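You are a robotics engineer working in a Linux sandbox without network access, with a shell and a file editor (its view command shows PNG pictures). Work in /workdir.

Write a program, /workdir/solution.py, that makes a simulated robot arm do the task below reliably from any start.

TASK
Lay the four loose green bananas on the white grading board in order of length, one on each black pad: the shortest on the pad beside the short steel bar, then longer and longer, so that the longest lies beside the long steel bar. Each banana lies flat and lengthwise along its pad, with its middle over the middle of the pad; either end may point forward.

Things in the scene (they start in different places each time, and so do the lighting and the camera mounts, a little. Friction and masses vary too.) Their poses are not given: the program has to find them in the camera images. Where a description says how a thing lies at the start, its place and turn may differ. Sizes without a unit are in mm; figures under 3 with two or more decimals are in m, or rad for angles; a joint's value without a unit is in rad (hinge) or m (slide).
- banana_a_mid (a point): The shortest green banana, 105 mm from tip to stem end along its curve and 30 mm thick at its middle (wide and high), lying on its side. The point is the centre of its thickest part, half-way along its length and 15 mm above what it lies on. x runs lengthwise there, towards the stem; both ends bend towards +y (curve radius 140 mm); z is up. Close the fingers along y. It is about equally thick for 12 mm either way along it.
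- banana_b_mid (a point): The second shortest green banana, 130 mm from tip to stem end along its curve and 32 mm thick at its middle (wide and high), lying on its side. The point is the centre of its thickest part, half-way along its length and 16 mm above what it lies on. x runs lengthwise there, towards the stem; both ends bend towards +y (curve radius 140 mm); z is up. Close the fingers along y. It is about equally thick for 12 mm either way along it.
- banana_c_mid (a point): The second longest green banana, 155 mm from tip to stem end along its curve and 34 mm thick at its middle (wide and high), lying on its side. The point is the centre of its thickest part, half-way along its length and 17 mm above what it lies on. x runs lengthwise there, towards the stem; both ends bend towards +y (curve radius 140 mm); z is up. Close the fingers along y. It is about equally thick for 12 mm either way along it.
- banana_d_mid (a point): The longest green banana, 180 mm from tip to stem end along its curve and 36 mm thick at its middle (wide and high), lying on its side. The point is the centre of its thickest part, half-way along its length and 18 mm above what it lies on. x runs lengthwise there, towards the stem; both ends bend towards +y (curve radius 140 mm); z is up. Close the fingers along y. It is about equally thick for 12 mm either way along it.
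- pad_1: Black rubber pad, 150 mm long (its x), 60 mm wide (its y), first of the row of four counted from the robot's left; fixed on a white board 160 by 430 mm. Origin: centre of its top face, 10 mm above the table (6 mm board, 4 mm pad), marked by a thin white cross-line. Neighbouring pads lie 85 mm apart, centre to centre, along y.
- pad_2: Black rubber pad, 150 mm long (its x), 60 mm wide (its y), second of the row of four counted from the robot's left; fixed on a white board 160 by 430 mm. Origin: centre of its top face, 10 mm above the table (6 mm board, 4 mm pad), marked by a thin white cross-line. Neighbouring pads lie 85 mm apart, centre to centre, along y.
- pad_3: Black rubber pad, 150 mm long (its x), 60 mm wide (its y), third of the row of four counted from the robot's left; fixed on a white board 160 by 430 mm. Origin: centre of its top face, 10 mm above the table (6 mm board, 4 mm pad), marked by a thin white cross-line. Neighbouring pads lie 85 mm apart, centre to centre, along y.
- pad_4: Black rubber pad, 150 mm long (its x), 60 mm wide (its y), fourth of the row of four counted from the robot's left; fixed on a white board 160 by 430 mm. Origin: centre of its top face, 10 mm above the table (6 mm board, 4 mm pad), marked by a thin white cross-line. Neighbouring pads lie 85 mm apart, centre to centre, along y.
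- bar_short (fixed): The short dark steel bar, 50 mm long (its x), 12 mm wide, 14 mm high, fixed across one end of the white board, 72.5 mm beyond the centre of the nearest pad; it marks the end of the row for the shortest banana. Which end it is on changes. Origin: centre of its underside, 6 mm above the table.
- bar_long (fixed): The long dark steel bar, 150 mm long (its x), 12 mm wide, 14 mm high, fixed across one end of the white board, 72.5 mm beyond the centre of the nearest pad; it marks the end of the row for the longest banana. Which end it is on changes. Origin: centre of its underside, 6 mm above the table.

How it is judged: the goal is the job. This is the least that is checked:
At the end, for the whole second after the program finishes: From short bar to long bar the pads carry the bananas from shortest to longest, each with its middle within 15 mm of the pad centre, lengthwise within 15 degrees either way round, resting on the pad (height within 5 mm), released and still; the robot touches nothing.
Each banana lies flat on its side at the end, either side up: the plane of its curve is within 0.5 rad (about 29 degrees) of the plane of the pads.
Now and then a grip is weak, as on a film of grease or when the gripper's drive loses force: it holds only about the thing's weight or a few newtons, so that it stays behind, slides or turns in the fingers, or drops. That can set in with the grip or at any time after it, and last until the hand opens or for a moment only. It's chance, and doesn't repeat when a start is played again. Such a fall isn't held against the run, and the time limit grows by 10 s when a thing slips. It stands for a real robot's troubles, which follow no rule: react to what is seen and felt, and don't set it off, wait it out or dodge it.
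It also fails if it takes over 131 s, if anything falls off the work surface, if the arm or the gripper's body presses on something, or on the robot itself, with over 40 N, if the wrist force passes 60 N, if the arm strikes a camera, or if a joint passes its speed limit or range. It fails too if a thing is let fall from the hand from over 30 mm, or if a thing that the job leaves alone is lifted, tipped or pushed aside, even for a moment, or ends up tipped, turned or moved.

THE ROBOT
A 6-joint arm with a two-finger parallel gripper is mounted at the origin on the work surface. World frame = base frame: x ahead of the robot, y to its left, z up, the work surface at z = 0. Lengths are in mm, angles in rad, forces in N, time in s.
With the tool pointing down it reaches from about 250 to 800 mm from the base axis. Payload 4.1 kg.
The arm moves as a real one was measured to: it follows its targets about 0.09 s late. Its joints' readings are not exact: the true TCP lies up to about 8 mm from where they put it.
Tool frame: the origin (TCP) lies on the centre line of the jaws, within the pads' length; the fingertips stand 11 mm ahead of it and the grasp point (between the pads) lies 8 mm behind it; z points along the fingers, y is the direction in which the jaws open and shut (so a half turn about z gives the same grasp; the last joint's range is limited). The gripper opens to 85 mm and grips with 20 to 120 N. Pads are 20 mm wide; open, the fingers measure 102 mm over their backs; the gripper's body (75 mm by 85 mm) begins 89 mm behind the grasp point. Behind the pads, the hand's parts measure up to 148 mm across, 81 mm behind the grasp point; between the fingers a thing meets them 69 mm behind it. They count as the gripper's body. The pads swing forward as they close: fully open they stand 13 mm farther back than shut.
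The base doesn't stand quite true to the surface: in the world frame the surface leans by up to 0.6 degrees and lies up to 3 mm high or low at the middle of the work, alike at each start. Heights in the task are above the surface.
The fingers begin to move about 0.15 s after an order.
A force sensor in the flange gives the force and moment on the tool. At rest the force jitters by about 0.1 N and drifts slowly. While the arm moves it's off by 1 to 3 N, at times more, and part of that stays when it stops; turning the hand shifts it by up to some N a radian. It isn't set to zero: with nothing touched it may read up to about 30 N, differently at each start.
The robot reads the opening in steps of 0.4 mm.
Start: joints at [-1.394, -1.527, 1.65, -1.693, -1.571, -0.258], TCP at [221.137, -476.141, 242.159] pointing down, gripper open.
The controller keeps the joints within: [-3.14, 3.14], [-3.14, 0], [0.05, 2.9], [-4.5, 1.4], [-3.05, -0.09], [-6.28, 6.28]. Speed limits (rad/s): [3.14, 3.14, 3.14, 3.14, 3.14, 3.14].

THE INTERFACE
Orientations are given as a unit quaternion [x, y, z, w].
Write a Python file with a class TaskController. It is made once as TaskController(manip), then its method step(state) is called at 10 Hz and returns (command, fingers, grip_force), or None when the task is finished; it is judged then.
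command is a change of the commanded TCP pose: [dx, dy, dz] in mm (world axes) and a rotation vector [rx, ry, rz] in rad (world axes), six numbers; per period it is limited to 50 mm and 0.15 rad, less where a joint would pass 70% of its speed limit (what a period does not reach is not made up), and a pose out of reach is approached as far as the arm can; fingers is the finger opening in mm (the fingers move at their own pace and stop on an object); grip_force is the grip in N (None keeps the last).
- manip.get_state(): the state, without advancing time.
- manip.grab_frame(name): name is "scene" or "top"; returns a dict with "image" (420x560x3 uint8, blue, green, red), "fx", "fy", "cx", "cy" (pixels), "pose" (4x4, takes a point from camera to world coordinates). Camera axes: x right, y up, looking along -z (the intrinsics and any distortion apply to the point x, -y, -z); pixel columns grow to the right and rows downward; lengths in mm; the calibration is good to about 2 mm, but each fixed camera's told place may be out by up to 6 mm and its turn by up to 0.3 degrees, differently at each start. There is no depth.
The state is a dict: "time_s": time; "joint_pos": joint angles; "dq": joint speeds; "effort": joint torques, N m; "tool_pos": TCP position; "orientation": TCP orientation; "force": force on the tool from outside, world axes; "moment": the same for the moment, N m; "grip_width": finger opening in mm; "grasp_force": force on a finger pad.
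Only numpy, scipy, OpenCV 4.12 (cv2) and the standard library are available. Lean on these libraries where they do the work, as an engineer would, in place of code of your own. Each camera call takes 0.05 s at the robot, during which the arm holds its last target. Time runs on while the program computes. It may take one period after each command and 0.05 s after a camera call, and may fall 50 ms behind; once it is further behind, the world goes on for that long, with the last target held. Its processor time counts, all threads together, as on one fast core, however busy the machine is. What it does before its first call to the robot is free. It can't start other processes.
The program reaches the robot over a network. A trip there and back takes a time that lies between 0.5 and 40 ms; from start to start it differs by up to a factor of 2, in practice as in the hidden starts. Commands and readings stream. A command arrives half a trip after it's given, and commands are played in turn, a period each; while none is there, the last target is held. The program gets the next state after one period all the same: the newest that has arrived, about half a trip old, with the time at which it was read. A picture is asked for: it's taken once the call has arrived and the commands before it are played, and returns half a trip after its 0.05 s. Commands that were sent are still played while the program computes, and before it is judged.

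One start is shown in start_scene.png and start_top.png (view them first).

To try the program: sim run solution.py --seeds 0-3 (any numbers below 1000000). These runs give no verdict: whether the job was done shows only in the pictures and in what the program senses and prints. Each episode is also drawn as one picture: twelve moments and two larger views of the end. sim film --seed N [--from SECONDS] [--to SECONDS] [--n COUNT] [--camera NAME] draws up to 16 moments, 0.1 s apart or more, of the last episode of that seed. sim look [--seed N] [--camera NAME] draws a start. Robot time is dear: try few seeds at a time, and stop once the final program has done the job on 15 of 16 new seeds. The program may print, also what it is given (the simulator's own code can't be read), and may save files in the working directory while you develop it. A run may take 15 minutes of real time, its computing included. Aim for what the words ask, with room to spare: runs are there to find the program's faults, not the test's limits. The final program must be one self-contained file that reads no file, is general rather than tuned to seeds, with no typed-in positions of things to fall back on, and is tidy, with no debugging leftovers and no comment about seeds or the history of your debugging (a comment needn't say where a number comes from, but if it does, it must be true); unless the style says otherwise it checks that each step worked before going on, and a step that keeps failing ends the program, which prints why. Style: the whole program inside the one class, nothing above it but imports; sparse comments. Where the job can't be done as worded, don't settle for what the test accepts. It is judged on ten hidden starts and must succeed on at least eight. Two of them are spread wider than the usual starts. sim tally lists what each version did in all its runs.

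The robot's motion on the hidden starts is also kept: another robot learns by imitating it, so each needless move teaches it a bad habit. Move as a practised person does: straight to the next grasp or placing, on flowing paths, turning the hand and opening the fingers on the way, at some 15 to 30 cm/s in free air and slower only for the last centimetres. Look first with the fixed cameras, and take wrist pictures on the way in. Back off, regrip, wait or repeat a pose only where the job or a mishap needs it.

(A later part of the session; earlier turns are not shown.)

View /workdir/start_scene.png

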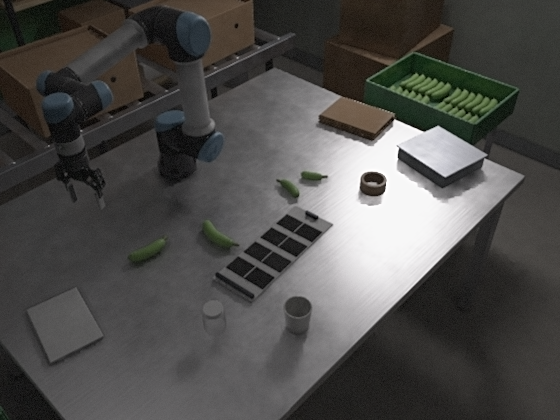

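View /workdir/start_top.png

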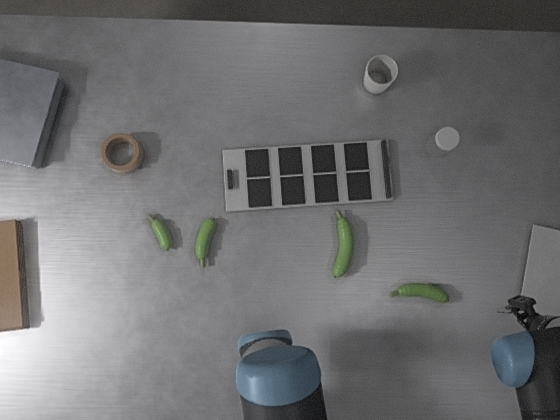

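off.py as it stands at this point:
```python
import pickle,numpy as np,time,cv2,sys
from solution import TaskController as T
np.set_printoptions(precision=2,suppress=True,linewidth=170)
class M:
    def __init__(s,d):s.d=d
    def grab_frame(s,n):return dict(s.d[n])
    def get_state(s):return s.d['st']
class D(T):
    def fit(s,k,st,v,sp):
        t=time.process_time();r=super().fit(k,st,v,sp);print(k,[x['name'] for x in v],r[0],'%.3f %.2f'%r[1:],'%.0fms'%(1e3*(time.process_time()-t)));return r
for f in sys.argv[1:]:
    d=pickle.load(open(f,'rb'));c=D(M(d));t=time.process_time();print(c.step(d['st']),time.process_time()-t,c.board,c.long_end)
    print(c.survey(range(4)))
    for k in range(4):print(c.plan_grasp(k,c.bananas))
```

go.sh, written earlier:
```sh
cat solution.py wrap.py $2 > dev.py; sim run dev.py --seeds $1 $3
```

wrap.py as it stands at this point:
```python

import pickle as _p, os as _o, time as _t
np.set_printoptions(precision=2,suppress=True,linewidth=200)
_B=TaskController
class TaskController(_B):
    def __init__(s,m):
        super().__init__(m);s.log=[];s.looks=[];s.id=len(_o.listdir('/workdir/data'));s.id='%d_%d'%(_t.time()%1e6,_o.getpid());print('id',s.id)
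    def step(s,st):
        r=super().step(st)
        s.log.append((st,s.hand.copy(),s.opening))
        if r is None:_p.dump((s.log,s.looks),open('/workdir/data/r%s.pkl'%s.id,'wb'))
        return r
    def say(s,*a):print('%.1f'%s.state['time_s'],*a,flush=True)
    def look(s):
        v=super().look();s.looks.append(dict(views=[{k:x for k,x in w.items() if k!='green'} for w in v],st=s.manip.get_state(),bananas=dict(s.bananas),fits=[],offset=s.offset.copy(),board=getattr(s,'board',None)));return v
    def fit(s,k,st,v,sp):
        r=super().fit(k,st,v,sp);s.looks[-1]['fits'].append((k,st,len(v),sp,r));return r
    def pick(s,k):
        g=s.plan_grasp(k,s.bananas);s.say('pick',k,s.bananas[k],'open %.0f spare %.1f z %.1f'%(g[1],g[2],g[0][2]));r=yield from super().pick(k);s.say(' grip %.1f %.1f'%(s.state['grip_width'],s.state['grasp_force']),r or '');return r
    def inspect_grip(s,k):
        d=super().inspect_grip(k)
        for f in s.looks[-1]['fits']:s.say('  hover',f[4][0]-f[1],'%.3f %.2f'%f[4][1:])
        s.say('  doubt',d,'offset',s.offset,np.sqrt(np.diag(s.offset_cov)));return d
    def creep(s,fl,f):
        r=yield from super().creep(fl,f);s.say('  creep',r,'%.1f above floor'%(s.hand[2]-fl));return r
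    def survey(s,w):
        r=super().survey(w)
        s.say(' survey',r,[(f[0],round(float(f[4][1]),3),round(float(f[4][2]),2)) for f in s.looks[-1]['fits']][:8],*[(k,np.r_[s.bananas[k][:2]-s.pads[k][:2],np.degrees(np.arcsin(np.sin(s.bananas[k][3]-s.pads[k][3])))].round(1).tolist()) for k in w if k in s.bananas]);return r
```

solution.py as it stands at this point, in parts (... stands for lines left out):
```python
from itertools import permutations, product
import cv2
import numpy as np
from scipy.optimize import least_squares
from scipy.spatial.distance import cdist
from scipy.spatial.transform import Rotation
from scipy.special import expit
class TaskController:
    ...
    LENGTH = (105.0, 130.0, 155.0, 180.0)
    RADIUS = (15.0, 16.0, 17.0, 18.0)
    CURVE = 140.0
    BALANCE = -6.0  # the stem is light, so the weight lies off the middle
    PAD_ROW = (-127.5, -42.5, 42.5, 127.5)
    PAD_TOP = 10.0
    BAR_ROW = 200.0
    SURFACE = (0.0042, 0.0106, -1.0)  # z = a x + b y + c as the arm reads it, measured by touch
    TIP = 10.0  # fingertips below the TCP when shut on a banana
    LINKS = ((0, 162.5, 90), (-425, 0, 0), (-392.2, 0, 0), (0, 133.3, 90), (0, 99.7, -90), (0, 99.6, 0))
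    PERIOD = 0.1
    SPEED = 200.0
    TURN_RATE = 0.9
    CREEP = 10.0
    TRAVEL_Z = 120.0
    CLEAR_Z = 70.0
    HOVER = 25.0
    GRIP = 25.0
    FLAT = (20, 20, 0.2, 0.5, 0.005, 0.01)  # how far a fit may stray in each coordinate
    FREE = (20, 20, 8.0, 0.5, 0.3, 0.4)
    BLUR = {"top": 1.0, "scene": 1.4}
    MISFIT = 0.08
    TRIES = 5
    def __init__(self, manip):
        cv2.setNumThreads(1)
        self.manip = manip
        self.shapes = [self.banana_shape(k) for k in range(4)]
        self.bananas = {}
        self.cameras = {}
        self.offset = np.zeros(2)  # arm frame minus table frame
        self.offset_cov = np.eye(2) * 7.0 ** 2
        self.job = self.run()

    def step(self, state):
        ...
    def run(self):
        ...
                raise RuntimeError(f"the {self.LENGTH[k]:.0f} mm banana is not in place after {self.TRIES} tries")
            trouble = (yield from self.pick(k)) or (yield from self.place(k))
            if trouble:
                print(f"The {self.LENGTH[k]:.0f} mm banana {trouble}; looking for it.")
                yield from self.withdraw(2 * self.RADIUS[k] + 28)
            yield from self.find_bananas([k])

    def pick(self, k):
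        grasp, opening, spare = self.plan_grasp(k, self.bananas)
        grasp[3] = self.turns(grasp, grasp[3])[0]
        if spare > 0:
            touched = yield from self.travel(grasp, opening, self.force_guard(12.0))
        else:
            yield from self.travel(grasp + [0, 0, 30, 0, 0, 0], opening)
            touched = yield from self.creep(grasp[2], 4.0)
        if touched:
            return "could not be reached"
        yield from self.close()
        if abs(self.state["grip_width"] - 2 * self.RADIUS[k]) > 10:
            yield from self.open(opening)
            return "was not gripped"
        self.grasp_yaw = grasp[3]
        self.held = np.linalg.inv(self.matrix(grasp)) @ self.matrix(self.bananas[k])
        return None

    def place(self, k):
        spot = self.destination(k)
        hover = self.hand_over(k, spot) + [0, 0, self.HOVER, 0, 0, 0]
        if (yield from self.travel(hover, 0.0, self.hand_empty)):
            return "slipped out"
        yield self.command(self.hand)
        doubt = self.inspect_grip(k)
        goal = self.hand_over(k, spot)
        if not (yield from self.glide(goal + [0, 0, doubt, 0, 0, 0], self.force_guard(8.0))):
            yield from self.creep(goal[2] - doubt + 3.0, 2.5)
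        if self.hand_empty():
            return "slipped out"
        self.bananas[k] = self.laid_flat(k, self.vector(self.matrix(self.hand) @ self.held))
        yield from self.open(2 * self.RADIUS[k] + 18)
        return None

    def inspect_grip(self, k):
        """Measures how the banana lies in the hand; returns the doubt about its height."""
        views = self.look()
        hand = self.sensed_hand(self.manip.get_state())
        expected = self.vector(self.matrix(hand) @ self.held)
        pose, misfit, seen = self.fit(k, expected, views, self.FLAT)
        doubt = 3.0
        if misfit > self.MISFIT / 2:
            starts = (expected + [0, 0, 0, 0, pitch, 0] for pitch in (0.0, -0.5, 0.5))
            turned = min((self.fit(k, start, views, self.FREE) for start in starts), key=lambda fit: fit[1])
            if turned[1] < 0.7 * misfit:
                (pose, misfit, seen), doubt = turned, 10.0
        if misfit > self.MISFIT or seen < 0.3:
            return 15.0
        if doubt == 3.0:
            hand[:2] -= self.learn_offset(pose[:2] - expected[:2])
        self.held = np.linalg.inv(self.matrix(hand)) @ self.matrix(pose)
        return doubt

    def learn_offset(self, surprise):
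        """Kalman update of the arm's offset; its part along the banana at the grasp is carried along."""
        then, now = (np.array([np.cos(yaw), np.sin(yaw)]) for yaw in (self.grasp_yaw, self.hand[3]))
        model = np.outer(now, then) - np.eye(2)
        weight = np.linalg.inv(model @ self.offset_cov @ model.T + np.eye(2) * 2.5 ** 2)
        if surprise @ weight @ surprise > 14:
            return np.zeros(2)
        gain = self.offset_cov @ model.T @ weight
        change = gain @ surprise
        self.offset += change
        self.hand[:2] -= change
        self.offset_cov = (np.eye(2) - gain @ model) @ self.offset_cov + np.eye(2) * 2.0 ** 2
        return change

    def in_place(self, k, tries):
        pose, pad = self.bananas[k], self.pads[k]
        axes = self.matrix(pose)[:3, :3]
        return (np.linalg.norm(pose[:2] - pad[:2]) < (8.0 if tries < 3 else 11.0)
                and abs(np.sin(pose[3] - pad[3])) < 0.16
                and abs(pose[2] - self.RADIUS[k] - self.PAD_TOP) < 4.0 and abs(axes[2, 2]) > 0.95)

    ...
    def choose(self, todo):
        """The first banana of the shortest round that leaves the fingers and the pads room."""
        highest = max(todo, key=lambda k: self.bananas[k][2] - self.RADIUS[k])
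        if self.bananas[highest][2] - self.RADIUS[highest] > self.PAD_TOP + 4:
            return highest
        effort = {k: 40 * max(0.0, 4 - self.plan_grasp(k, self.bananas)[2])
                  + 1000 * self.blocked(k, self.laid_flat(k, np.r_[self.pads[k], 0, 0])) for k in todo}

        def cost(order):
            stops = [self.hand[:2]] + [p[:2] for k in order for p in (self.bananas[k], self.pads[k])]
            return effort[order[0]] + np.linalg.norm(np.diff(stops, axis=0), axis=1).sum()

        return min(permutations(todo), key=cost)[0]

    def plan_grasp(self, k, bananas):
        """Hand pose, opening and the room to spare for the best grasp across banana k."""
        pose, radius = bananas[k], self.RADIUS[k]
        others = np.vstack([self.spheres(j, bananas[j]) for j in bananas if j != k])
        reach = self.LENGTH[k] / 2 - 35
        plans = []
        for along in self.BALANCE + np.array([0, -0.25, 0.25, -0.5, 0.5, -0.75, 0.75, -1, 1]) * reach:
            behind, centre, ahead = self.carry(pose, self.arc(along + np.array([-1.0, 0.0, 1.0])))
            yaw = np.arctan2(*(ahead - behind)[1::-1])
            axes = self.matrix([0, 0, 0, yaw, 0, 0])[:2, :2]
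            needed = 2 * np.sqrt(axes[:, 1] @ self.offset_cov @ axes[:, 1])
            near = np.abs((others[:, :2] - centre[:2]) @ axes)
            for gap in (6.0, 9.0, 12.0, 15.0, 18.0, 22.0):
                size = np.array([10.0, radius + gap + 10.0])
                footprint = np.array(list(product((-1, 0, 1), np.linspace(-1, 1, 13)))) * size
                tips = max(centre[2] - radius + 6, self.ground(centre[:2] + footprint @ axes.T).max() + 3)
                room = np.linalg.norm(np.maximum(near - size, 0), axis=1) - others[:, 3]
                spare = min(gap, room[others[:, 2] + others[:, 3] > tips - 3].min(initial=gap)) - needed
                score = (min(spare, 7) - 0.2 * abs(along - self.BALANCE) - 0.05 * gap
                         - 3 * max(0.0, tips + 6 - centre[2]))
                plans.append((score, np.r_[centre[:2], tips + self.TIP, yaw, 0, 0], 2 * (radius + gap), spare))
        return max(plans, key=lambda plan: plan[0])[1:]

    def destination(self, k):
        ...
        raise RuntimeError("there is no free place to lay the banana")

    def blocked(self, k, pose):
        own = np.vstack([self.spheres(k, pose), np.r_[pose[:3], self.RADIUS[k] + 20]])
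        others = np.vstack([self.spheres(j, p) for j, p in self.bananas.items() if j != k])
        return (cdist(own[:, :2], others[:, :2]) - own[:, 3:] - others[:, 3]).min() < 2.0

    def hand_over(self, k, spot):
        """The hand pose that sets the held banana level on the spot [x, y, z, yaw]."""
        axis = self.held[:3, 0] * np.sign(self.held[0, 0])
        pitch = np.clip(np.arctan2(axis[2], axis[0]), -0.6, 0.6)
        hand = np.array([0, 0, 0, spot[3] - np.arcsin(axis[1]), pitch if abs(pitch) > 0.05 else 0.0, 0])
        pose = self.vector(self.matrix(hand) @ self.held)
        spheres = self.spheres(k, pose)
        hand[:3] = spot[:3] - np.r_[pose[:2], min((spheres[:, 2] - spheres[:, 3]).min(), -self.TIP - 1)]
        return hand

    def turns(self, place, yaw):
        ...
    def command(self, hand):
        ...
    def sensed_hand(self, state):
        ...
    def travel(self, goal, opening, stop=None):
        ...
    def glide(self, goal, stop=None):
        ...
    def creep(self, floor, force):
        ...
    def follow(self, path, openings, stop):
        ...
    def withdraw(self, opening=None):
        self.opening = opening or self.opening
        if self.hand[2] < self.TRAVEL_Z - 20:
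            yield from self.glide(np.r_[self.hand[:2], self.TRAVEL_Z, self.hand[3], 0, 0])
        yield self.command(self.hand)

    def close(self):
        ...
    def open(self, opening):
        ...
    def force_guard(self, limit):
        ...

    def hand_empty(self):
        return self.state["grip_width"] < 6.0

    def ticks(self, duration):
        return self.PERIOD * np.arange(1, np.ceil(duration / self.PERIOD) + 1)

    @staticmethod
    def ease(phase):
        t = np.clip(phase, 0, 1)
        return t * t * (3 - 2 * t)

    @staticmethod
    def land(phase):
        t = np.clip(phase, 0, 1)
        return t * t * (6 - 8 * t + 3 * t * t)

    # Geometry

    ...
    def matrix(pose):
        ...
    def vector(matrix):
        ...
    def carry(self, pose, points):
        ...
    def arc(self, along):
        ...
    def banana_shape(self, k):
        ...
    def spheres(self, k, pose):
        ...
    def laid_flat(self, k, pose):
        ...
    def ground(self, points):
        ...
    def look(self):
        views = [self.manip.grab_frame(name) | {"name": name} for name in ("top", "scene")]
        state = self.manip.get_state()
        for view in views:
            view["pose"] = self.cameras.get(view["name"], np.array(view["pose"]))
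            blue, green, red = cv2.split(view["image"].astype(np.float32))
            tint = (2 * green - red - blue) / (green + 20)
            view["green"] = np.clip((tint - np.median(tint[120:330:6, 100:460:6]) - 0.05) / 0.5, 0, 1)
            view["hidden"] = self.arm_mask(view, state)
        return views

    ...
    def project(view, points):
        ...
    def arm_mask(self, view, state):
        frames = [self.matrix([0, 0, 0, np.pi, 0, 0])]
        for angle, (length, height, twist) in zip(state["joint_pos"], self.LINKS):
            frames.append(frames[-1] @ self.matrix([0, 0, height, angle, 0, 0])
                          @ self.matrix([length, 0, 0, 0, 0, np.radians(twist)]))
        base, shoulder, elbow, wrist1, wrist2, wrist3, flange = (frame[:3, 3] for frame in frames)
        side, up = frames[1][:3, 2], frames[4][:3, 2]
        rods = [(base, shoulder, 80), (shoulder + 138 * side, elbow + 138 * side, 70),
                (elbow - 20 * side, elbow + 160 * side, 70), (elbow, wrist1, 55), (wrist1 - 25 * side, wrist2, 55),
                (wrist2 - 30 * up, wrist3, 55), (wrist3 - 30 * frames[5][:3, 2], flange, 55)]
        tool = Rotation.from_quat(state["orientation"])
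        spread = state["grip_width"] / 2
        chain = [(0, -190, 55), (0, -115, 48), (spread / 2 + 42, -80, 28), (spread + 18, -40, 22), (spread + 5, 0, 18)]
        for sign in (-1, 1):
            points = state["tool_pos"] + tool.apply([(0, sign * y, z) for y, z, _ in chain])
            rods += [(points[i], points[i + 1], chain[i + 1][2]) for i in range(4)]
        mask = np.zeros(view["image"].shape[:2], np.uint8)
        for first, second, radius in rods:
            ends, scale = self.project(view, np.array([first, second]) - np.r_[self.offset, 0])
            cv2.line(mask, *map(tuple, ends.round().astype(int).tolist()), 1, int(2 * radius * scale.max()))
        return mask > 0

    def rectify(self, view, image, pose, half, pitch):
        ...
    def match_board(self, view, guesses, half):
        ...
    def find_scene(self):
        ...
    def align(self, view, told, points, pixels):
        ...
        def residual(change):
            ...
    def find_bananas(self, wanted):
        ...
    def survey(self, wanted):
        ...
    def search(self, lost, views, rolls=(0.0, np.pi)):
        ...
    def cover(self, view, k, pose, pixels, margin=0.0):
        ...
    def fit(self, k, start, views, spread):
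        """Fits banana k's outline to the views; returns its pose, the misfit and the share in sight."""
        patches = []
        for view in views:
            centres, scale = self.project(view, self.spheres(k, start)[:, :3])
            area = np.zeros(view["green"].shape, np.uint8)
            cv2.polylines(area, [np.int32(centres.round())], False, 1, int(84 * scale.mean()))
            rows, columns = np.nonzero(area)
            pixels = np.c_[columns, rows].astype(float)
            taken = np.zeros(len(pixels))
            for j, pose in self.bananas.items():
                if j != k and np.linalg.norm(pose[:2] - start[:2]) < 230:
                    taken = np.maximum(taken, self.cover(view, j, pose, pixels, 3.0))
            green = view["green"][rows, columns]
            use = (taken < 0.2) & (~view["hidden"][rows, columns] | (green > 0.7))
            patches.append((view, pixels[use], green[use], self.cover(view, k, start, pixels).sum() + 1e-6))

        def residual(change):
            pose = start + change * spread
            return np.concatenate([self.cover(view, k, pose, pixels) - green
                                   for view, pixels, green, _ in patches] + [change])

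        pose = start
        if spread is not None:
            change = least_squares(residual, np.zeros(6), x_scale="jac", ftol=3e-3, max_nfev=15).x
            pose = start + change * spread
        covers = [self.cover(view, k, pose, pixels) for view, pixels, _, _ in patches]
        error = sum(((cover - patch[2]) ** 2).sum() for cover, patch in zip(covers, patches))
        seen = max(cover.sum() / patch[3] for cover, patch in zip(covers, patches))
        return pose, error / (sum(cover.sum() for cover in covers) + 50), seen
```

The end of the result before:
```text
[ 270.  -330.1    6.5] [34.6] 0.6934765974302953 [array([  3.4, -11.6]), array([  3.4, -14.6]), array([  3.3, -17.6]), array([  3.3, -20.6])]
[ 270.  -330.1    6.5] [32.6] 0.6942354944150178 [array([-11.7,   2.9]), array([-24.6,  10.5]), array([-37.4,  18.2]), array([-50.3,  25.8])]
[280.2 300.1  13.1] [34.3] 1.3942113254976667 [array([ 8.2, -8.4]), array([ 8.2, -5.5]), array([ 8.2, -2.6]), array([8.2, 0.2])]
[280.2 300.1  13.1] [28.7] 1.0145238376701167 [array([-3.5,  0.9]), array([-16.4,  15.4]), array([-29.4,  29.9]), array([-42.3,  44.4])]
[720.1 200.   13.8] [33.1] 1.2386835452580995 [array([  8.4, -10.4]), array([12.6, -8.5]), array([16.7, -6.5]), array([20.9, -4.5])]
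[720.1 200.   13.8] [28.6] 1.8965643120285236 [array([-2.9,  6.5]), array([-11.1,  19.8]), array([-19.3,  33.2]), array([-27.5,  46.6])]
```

```bash
cd /workdir; python3 - <<'E'
import re
s=open('solution.py').read()
def rep(a,b):
    global s
    assert s.count(a)==1,a
    s=s.replace(a,b)
def between(a,b,new):
    global s
    i=s.index(a);j=s.index(b,i);s=s[:i]+new+s[j:]
rep("        self.offset_cov = np.eye(2) * 7.0 ** 2\n","        self.calibrated = False\n")
rep("    LINKS =","    CAP = (335.0, 34.0)  # the blue wrist cap on the tool axis: height above the TCP, radius\n    LINKS =")
between("    def pick(","        if touched:",'''    def pick(self, k):
        grasp, opening, spare = self.plan_grasp(k)
        grasp[3] = self.turns(grasp, grasp[3])[0]
        if self.calibrated and spare > 9:
            touched = yield from self.travel(grasp, opening, self.force_guard(12.0))
        else:
            yield from self.travel(grasp + [0, 0, 50, 0, 0, 0], opening)
            self.look(["top"])
            if spare > (5 if self.calibrated else 20):
                touched = yield from self.glide(grasp, self.force_guard(12.0))
            else:
                yield from self.glide(grasp + [0, 0, 32, 0, 0, 0])
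                touched = yield from self.creep(grasp[2], 4.0)
''')
rep("        self.grasp_yaw = grasp[3]\n","")
rep("        yield self.command(self.hand)\n        doubt","        doubt")
between("    def learn_offset","    def in_place","")
rep('''        if doubt == 3.0:
            hand[:2] -= self.learn_offset(pose[:2] - expected[:2])
''','')
rep("self.fit(k, expected, views, self.FLAT)","self.fit(k, expected, views, self.HELD)")
rep("    FREE =","    HELD = (6, 6, 0.2, 0.04, 0.005, 0.01)\n    FREE =")
rep("40 * max(0.0, 4 - self.plan_grasp(k, self.bananas)[2])","40 * max(0.0, 12 - self.plan_grasp(k)[2])")
rep("def plan_grasp(self, k, bananas):","def plan_grasp(self, k):")
rep("pose, radius = bananas[k], self.RADIUS[k]\n        others = np.vstack([self.spheres(j, bananas[j]) for j in bananas if j != k])","pose, radius = self.bananas[k], self.RADIUS[k]\n        others = self.obstacles(k)")
rep("others = np.vstack([self.spheres(j, p) for j, p in self.bananas.items() if j != k])","others = self.obstacles(k)")
rep("    def hand_over(","    def obstacles(self, k):\n        return np.vstack([self.spheres(j, pose) for j, pose in self.bananas.items() if j != k])\n\n    def hand_over(")
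rep("            needed = 2 * np.sqrt(axes[:, 1] @ self.offset_cov @ axes[:, 1])\n","")
rep(".min(initial=gap)) - needed",".min(initial=gap))")
rep("min(spare, 7)","min(spare, 18)")
rep("(6.0, 9.0, 12.0, 15.0, 18.0, 22.0)","(5.0, 7.5, 10.0, 12.5, 15.0, 18.0)")
rep("spare > (5 if self.calibrated else 20)","self.calibrated and spare > 5")
between("    def look(","        for view in views:",'''    def look(self, names=("top", "scene")):
        views = [self.manip.grab_frame(name) | {"name": name} for name in names]
        state = self.manip.get_state()
        if self.bananas:
            self.calibrate(views[0], state)
''')
rep("    @staticmethod\n    def project",'''    def calibrate(self, top, state):
        """Measures the arm's offset from where the top camera sees the wrist cap."""
        height, radius = self.CAP
        cap = self.carry(self.sensed_hand(state), np.array([[0, 0, height]]))
        (expected,), (scale,) = self.project(top, cap)
        blue, _, red = cv2.split(top["image"].astype(np.float32))
        outlines, _ = cv2.findContours(np.uint8((blue - red) / (blue + 20) > 0.22), cv2.RETR_EXTERNAL,
                                       cv2.CHAIN_APPROX_NONE)
        for outline in outlines:
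            rim = outline[:, 0]
            rim = rim[((rim > 0) & (rim < np.array(blue.shape[::-1]) - 1)).all(axis=1)]
            if len(rim) < 3.5 * radius * scale or cv2.pointPolygonTest(outline, expected.tolist(), False) < 0:
                continue
            circle = least_squares(lambda c: np.linalg.norm(rim - c[:2], axis=1) - c[2],
                                   np.r_[expected, radius * scale], loss="soft_l1").x
            if abs(circle[2] / scale - radius) < 5:
                ray = top["pose"][:3, :3] @ [(circle[0] - top["cx"]) / top["fx"], (top["cy"] - circle[1]) / top["fy"], -1]
                eye = top["pose"][:3, 3]
                error = (cap[0] - eye - ray * (cap[0, 2] - eye[2]) / ray[2])[:2]
                self.offset += error
                self.hand[:2] -= error
                self.calibrated = True

    @staticmethod
    def project''')
rep("(spread / 2 + 42, -80, 28), (spread + 18, -40, 22), (spread + 5, 0, 18)]","(spread / 2 + 42, -85, 26), (spread + 10, -50, 20), (spread + 4, 2, 14)]")
rep("- np.r_[self.offset, 0])","- np.r_[self.offset, 0])")
open('solution.py','w').write(s)
w=open('wrap.py').read()
w=w.replace("s.plan_grasp(k,s.bananas)","s.plan_grasp(k)").replace(",np.sqrt(np.diag(s.offset_cov))","")
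w=w.replace("def look(s):\n        v=super().look();","def dump(s):_p.dump((s.log,s.looks),open('/workdir/data/r%s.pkl'%s.id,'wb'))\n    def calibrate(s,v,st):\n        super().calibrate(v,st);s.say('  cal',s.hand[:3],s.offset,'t %.2f'%st['time_s'],s.sensed_hand(st)[:3]-s.hand[:3])\n    def look(s,*a):\n        v=super().look(*a);")
w=w.replace("r=yield from super().pick(k)","s.dump();r=yield from super().pick(k)")
open('wrap.py','w').write(w)
E
sh go.sh 1
```

```text
seed 1: ran (38.18 s, 1.26 s of it while the program computed)
  peaks (forces smoothed over 0.04 s; joint_speed as a share of its limit): {'wrist_N': 14.21, 'joint_speed': 0.4}
  printed:
    id 215540_6281
    0.0 pick 0 [ 489.57 -372.82   15.      3.18    0.      0.  ] open 66 spare 18.0 z 16.0
    2.5   cal [ 490.06 -358.82   66.  ] [  5.51 -13.89] t 2.56 [-0.04  0.07  0.05]
    3.8  grip 28.9 26.3 
    5.8   cal [ 603.4  -181.27   51.  ] [  7.53 -11.81] t 5.87 [-0.11  0.03  0.05]
    5.8   hover [-1.22  7.68  0.01 -0.   -0.   -0.  ] 0.063 0.43
    5.8   hover [ 0.22 17.12  1.96 -0.32 -0.09 -0.01] 0.031 0.45
    5.8   hover [-5.48 18.74  2.71 -0.1  -0.02 -0.  ] 0.037 0.42
    5.8   hover [ 6.82 15.83  1.14 -0.45 -0.33 -0.05] 0.029 0.54
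    5.8   doubt 10.0 offset [  7.53 -11.81]
    7.5   creep True 12.4 above floor
    7.8   cal [ 603.94 -194.91   30.69] [  8.73 -10.82] t 7.92 [-0.01  0.01  0.08]
    7.8  survey True [(0, 0.037, 0.59), (1, 0.01, 0.98), (2, 0.017, 0.98), (3, 0.014, 0.99)] (0, [-2.0, -12.0, -24.7])
    7.8 pick 0 [ 597.42 -191.82   25.     -2.58   -0.      0.  ] open 66 spare 18.0 z 26.0
    9.7  grip 28.9 25.5 
    11.1   cal [ 606.79 -178.26   51.  ] [  7.36 -11.74] t 11.21 [-0.05  0.04 -0.02]
    11.1   hover [-5.44  6.99  0.01 -0.    0.    0.  ] 0.061 0.38
    11.1   hover [-3.71 17.52  2.4  -0.37 -0.03 -0.01] 0.027 0.38
    11.1   hover [-11.18  19.72   3.45  -0.14  -0.    -0.01] 0.032 0.35
    11.1   hover [ 3.67 15.74  1.5  -0.49 -0.26 -0.05] 0.026 0.45
    11.1   doubt 10.0 offset [  7.36 -11.74]
    12.8   creep True 14.3 above floor
    13.1   cal [ 606.87 -196.46   31.6 ] [ 8.72 -7.59] t 13.18 [-0.01 -0.01  0.11]
    13.1  survey True [(0, 0.044, 0.57), (1, 0.01, 0.94), (2, 0.019, 1.0), (3, 0.011, 0.98)] (0, [-8.6, -13.1, -28.6])
    13.1 pick 0 [ 590.88 -192.92   24.98   -2.51   -0.     -0.  ] open 66 spare 18.0 z 26.0
    15.1  grip 28.9 25.4 
    16.5   cal [ 606.97 -174.96   51.  ] [  7.17 -11.81] t 16.57 [-0.08  0.05 -0.03]
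    16.5   hover [-5.8   7.22  0.01  0.    0.    0.  ] 0.062 0.38
    16.5   hover [-3.93 17.23  2.44 -0.35 -0.01 -0.01] 0.036 0.37
    16.5   hover [-11.69  19.46   3.52  -0.12   0.    -0.01] 0.042 0.34
    16.5   hover [ 4.02 15.33  1.46 -0.48 -0.23 -0.05] 0.035 0.44
    16.5   doubt 10.0 offset [  7.17 -11.81]
    18.0   creep True 15.2 above floor
    18.3   cal [ 607.59 -192.2    32.58] [  7.17 -11.81] t 18.43 [-0.01  0.01  0.11]
    18.3  survey True [(0, 0.043, 0.55), (1, 0.01, 0.91), (2, 0.02, 1.0), (3, 0.009, 0.96)] (0, [-8.8, -13.3, -27.9])
    18.3 pick 0 [ 590.7  -193.16   24.99   -2.52   -0.     -0.  ] open 66 spare 18.0 z 26.0
    20.3  grip 28.9 25.3 
    21.7   cal [ 605.52 -179.26   51.  ] [  7.07 -11.73] t 21.82 [-0.08  0.04  0.01]
    21.7   hover [-3.47  6.89  0.01 -0.    0.    0.  ] 0.048 0.42
    21.7   hover [-2.3  15.38  2.02 -0.3  -0.04 -0.01] 0.026 0.41
    21.7   hover [-8.95 17.35  2.92 -0.07  0.   -0.  ] 0.033 0.38
    21.7   hover [ 5.03 13.8   1.09 -0.42 -0.27 -0.05] 0.025 0.50
    21.7   doubt 10.0 offset [  7.07 -11.73]
    23.3   creep True 14.3 above floor
    23.6   cal [ 605.01 -193.6    32.25] [ 7.56 -9.67] t 23.68 [-0.   -0.01  0.1 ]
    23.6  survey True [(0, 0.046, 0.57), (1, 0.01, 0.95), (2, 0.018, 1.0), (3, 0.012, 0.98)] (0, [-9.2, -10.4, -23.9])
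    23.6 pick 0 [ 590.21 -190.28   24.99   -2.59   -0.     -0.  ] open 66 spare 18.0 z 26.0
    25.5  grip 28.9 25.3 
    26.8   cal [ 605.98 -177.39   51.  ] [  7.   -11.46] t 26.87 [-0.08  0.03 -0.01]
    26.8   hover [-3.52  7.29  0.01 -0.    0.    0.  ] 0.058 0.40
    26.8   hover [-1.59 17.49  2.18 -0.36 -0.04 -0.01] 0.026 0.41
    26.8   hover [-8.55 19.64  3.14 -0.14 -0.01 -0.  ] 0.031 0.38
    26.8   hover [ 5.36 15.65  1.34 -0.47 -0.28 -0.05] 0.026 0.49
    26.8   doubt 10.0 offset [  7.   -11.46]
    28.7   creep True 9.4 above floor
    29.0   cal [ 611.97 -192.22   26.7 ] [  7.48 -12.18] t 29.12 [-0.03 -0.    0.08]
    29.0  survey False [(0, 0.085, 0.53), (1, 0.011, 1.0), (2, 0.016, 0.97), (3, 0.015, 1.0)]
    30.1   cal [ 612.47 -193.02  120.  ] [  6.98 -11.38] t 30.18 [ 0.04 -0.01  0.15]
    30.1  survey False [(1, 0.011, 1.0), (2, 0.016, 1.0), (3, 0.014, 1.0)]
    32.3   cal [ 284.22 -350.91  200.  ] [  2.48 -12.96] t 32.38 [-0.01 -0.03  0.12]
    32.3  survey False [(1, 0.012, 1.0), (2, 0.017, 1.0), (3, 0.015, 1.0), (0, 0.11, 1.0), (0, 0.132, 1.0), (0, 0.131, 1.0), (0, 0.123, 1.0), (0, 0.099, 1.01)]
    36.6   cal [199.35 396.81 200.  ] [ 7.25 -8.73] t 36.75 [0.01 0.01 0.13]
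    36.6  survey False [(1, 0.012, 1.0), (2, 0.017, 1.0), (3, 0.015, 1.0), (0, 0.134, 1.0), (0, 0.111, 1.0), (0, 0.134, 1.0), (0, 0.125, 1.0), (0, 0.119, 1.0)]
    Stopped: a banana cannot be found
seed 1 drawn, picture: /workdir/pics/film_9_1.png
1 run
```

```bash
cd /workdir; cat > show.py <<'E'
import pickle,numpy as np,cv2,sys,glob
from solution import TaskController as T
def green(v):
    b,g,r=cv2.split(v['image'].astype('f'));t=(2*g-r-b)/(g+20);return np.clip((t-np.median(t[120:330:6,100:460:6])-.05)/.5,0,1)
if __name__=='__main__':
  log,looks=pickle.load(open(glob.glob('data/r%s*'%sys.argv[1])[0],'rb'));c=T(None);rows=[]
  for a in sys.argv[2:]:
    i,vi,fi=map(int,a.split(','));L=looks[i];v=L['views'][vi];k,st,_,_,r=L['fits'][fi]
    o=(c.project(v,st[None,:3])[0][0]-[36,28]).astype(int);Z=8
    W=lambda im:cv2.warpAffine(im,np.float32([[Z,0,-Z*o[0]],[0,Z,-Z*o[1]]]),(576,448),flags=cv2.INTER_LINEAR)
    a=W(cv2.convertScaleAbs(v['image'],alpha=1.4));b=W(np.dstack([np.uint8(green(v)*255)]*3));m=a.copy()
    cv2.drawContours(m,cv2.findContours(W(np.uint8(v['hidden'])),0,1)[0],-1,(255,128,0),1)
    for p,col in((st,(0,255,255)),(r[0],(0,0,255))):
        sp=c.spheres(k,p);uv,s=c.project(v,sp[:,:3]);z=np.zeros(a.shape[:2],np.uint8)
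        for u,rr in zip(uv,s*sp[:,3]):cv2.circle(z,tuple(((u-o)*Z).astype(int).tolist()),int(rr*Z),1,-1)
        for im in(m,b):cv2.drawContours(im,cv2.findContours(z,0,1)[0],-1,col,1)
    rows.append(np.hstack([a,m,b]))
  cv2.imwrite('m.png',np.vstack(rows))
E
python3 show.py 215540 2,1,0 3,1,0 -1,0,-1 -1,1,-1
```

View /workdir/m.png

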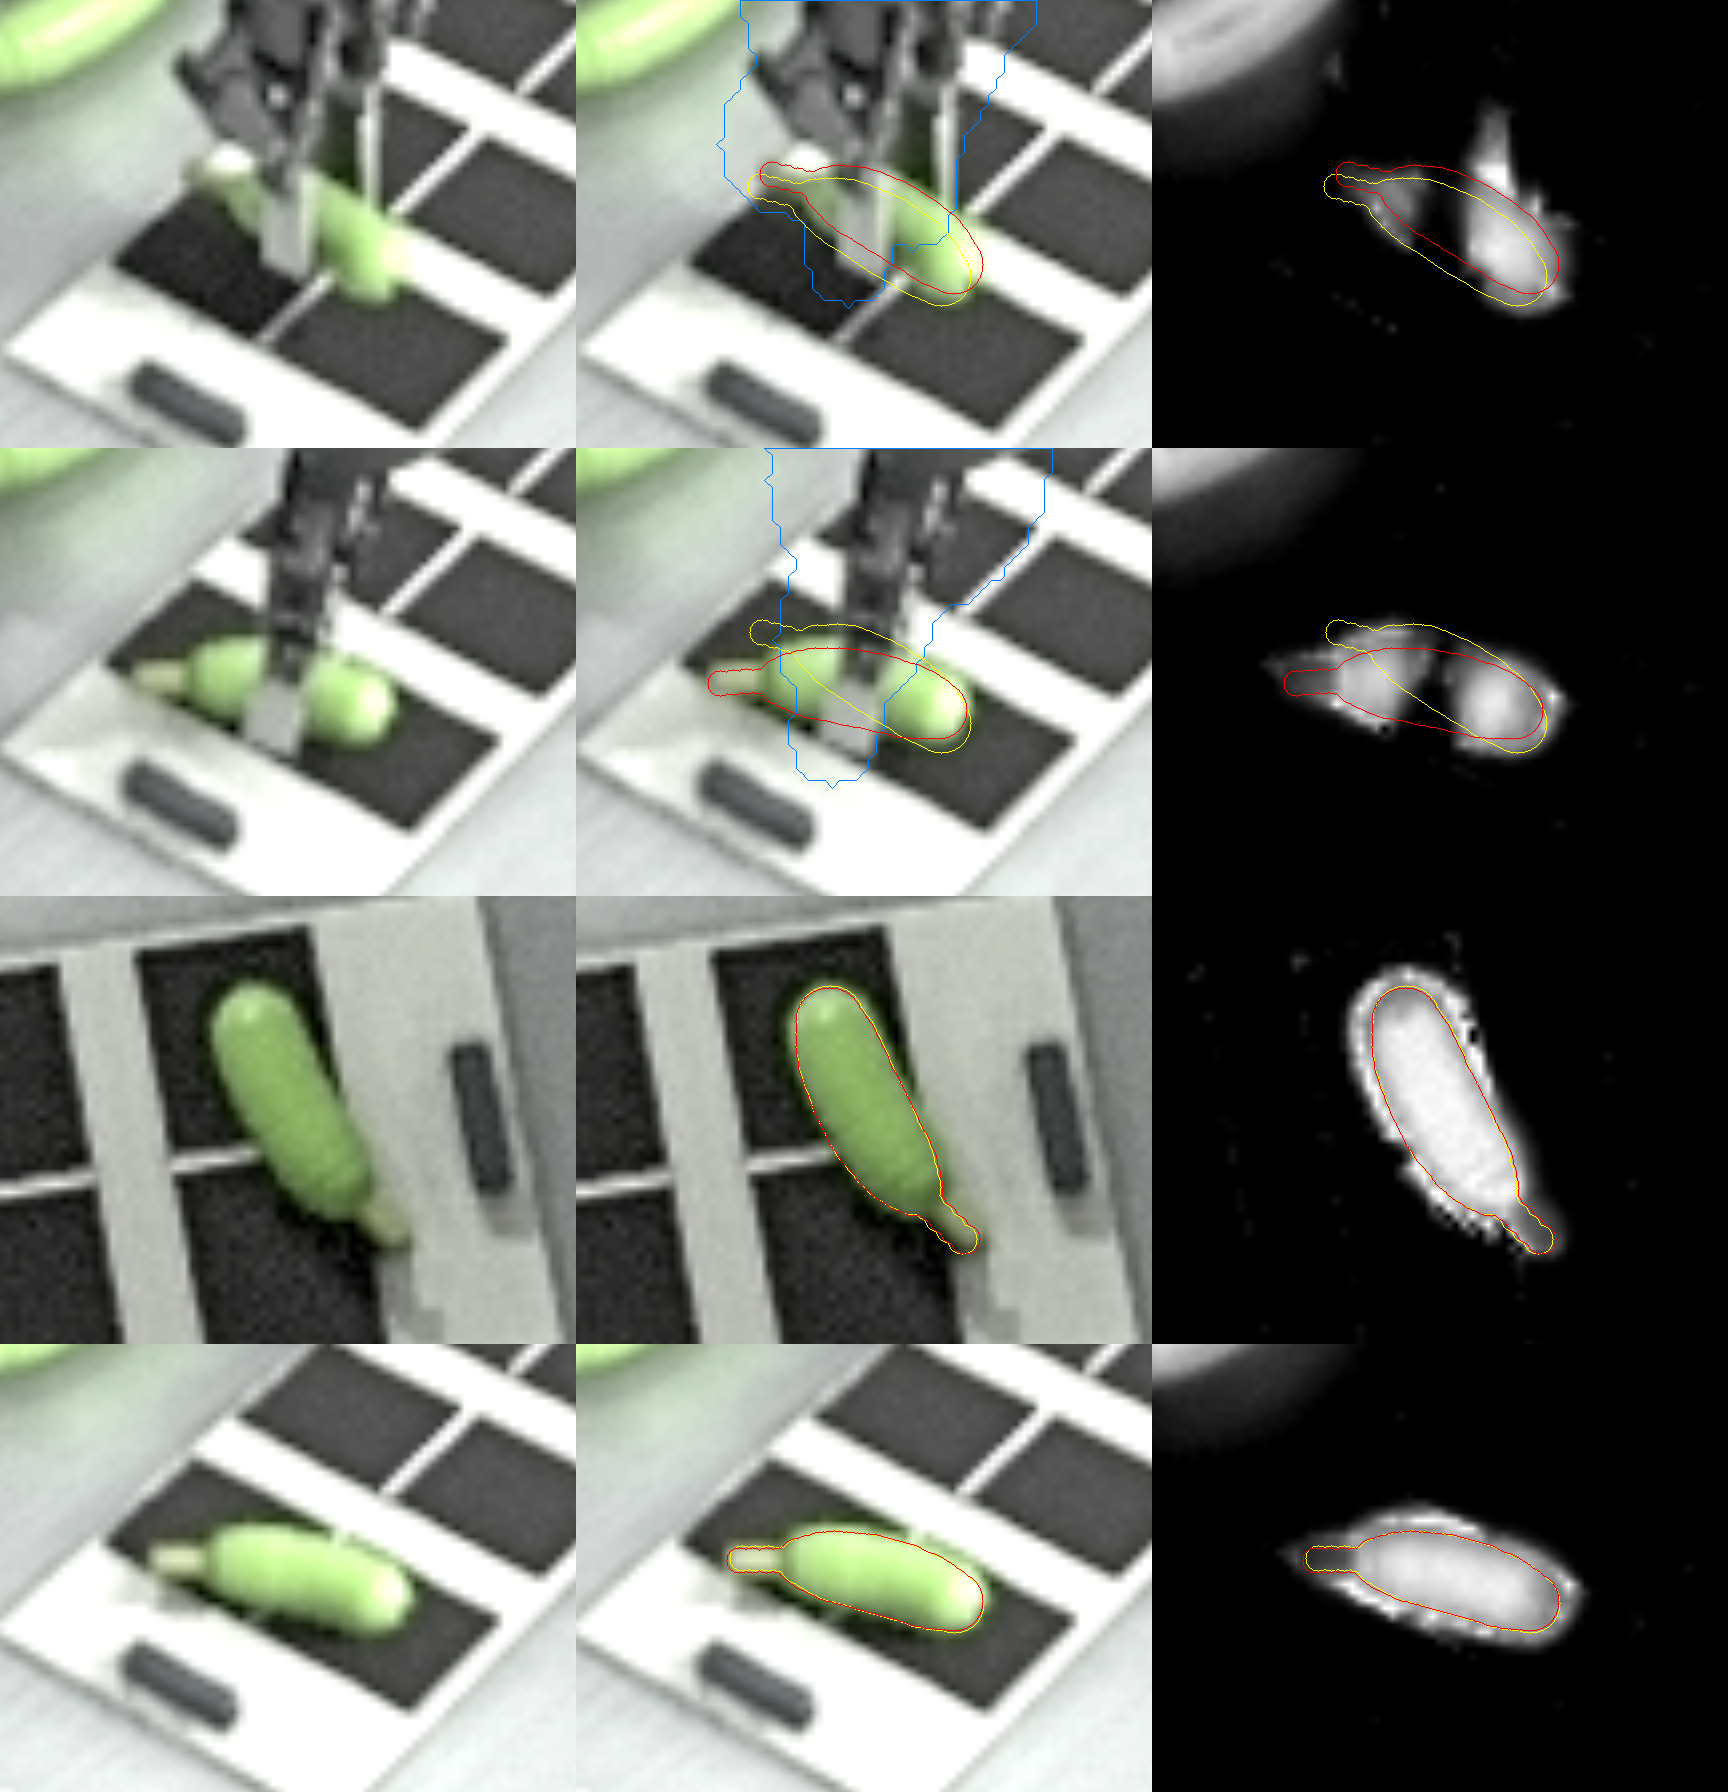

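```bash
cd /workdir; python3 - <<'E'
s=open('solution.py').read()
i=s.index("            blue, green, red = cv2.split(view");j=s.index('            view["hidden"]')
s=s[:i]+'            view["green"] = self.greenness(view["image"])\n'+s[j:]
s=s.replace("    def calibrate(",'''    @staticmethod
    def greenness(image):
        """0 to 1; colour bleeds over edges, so it is scaled by the brightness of the green nearby."""
        blue, green, red = cv2.split(image.astype(np.float32))
        colour, light = 2 * green - red - blue, green + 20
        colour -= light * np.median((colour / light)[120:330:6, 100:460:6])
        weight = np.maximum(colour, 3) ** 3
        light = cv2.GaussianBlur(weight * light, (0, 0), 2.5) / cv2.GaussianBlur(weight, (0, 0), 2.5)
        return np.clip((colour / light - 0.04) / 0.48, 0, 1)

    def calibrate(''')
open('solution.py','w').write(s)
s=open('show.py').read()
s=s.replace("green(v)*255","T.greenness(v['image'])*255").replace("k,st,_,_,r=L['fits'][fi]","""k,st,nv,sp,r=L['fits'][fi];c.bananas=L['bananas'];c.offset=L['offset']
    for w in L['views']:w['green']=T.greenness(w['image']);w['hidden']=c.arm_mask(w,L['st'])
    r=c.fit(k,st,L['views'][:nv],sp);print(k,r[0]-st,r[1:],c.fit(k,st,L['views'][:nv],None)[1:])""").replace("if __name__","np.set_printoptions(precision=2,suppress=True)\nif __name__")
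open('show.py','w').write(s)
E
python3 show.py 215540 2,1,0 3,1,0 -1,0,-1 -1,1,-1;OMP_NUM_THREADS=1 python3 off.py data/f0.pkl data/f1.pkl | grep -v array
```

View /workdir/m.png

```text
0 [-2.65  7.89  0.01  0.01  0.    0.  ] (np.float64(0.025948312961961505), np.float64(0.4085177430961375)) (np.float64(0.1191806466730676), np.float64(0.42857483859394285))
0 [-4.91 -9.95 -0.    0.45  0.   -0.  ] (np.float64(0.01214362793063605), np.float64(0.5939279825483471)) (np.float64(0.14471504221045), np.float64(0.5065478148009601))
0 [-1.01 -1.31  0.04  0.06  0.    0.  ] (np.float64(0.01240574973829965), np.float64(1.0074507298200563)) (np.float64(0.018341099115432625), np.float64(0.9999999969132031))
0 [-1.01 -1.31  0.04  0.06  0.    0.  ] (np.float64(0.01240574973829965), np.float64(1.0074507298200563)) (np.float64(0.018341099115432625), np.float64(0.9999999969132031))
3 ['top'] [380.04 207.77  18.     0.33   0.    -0.  ] 0.010 1.00 27ms
3 ['top'] [355.79 210.86  17.99   3.44  -0.     0.  ] 0.250 1.00 66ms
2 ['top'] [ 426.38 -119.86   17.      1.68   -0.     -0.  ] 0.010 1.00 30ms
2 ['top'] [ 420.38 -137.43   17.      4.83    0.     -0.  ] 0.140 1.00 35ms
1 ['top'] [422.46  52.97  16.     2.43  -0.    -0.  ] 0.007 1.00 27ms
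1 ['top'] [431.29  38.22  16.     5.57   0.    -0.  ] 0.078 1.00 22ms
0 ['top'] [ 490.04 -372.79   15.      3.19   -0.      0.  ] 0.005 1.00 18ms
0 ['top'] [ 505.28 -375.     15.      0.05    0.      0.  ] 0.039 1.00 18ms
3 ['scene'] [378.98 211.79  17.99   0.29  -0.    -0.  ] 0.022 0.99 16ms
2 ['scene'] [ 426.37 -115.46   17.      1.71    0.     -0.  ] 0.017 0.99 15ms
1 ['scene'] [422.11  57.53  16.     2.43   0.     0.  ] 0.012 1.00 9ms
0 ['scene'] [ 488.3  -370.7    15.      3.19    0.      0.  ] 0.010 1.00 7ms
0 ['top', 'scene'] [ 489.91 -372.78   15.      3.19    0.      0.  ] 0.008 1.00 8ms
1 ['top', 'scene'] [422.52  53.25  16.     2.43   0.     0.  ] 0.010 1.00 13ms
2 ['top', 'scene'] [ 426.53 -119.41   16.98    1.69   -0.     -0.  ] 0.014 1.00 16ms
3 ['top', 'scene'] [380.04 207.85  18.     0.33   0.    -0.  ] 0.015 1.00 19ms
True
Traceback (most recent call last):
  File "/workdir/off.py", line 14, in <module>
    for k in range(4):print(c.plan_grasp(k,c.bananas))
                            ~~~~~~~~~~~~^^^^^^^^^^^^^
TypeError: TaskController.plan_grasp() takes 2 positional arguments but 3 were given
```

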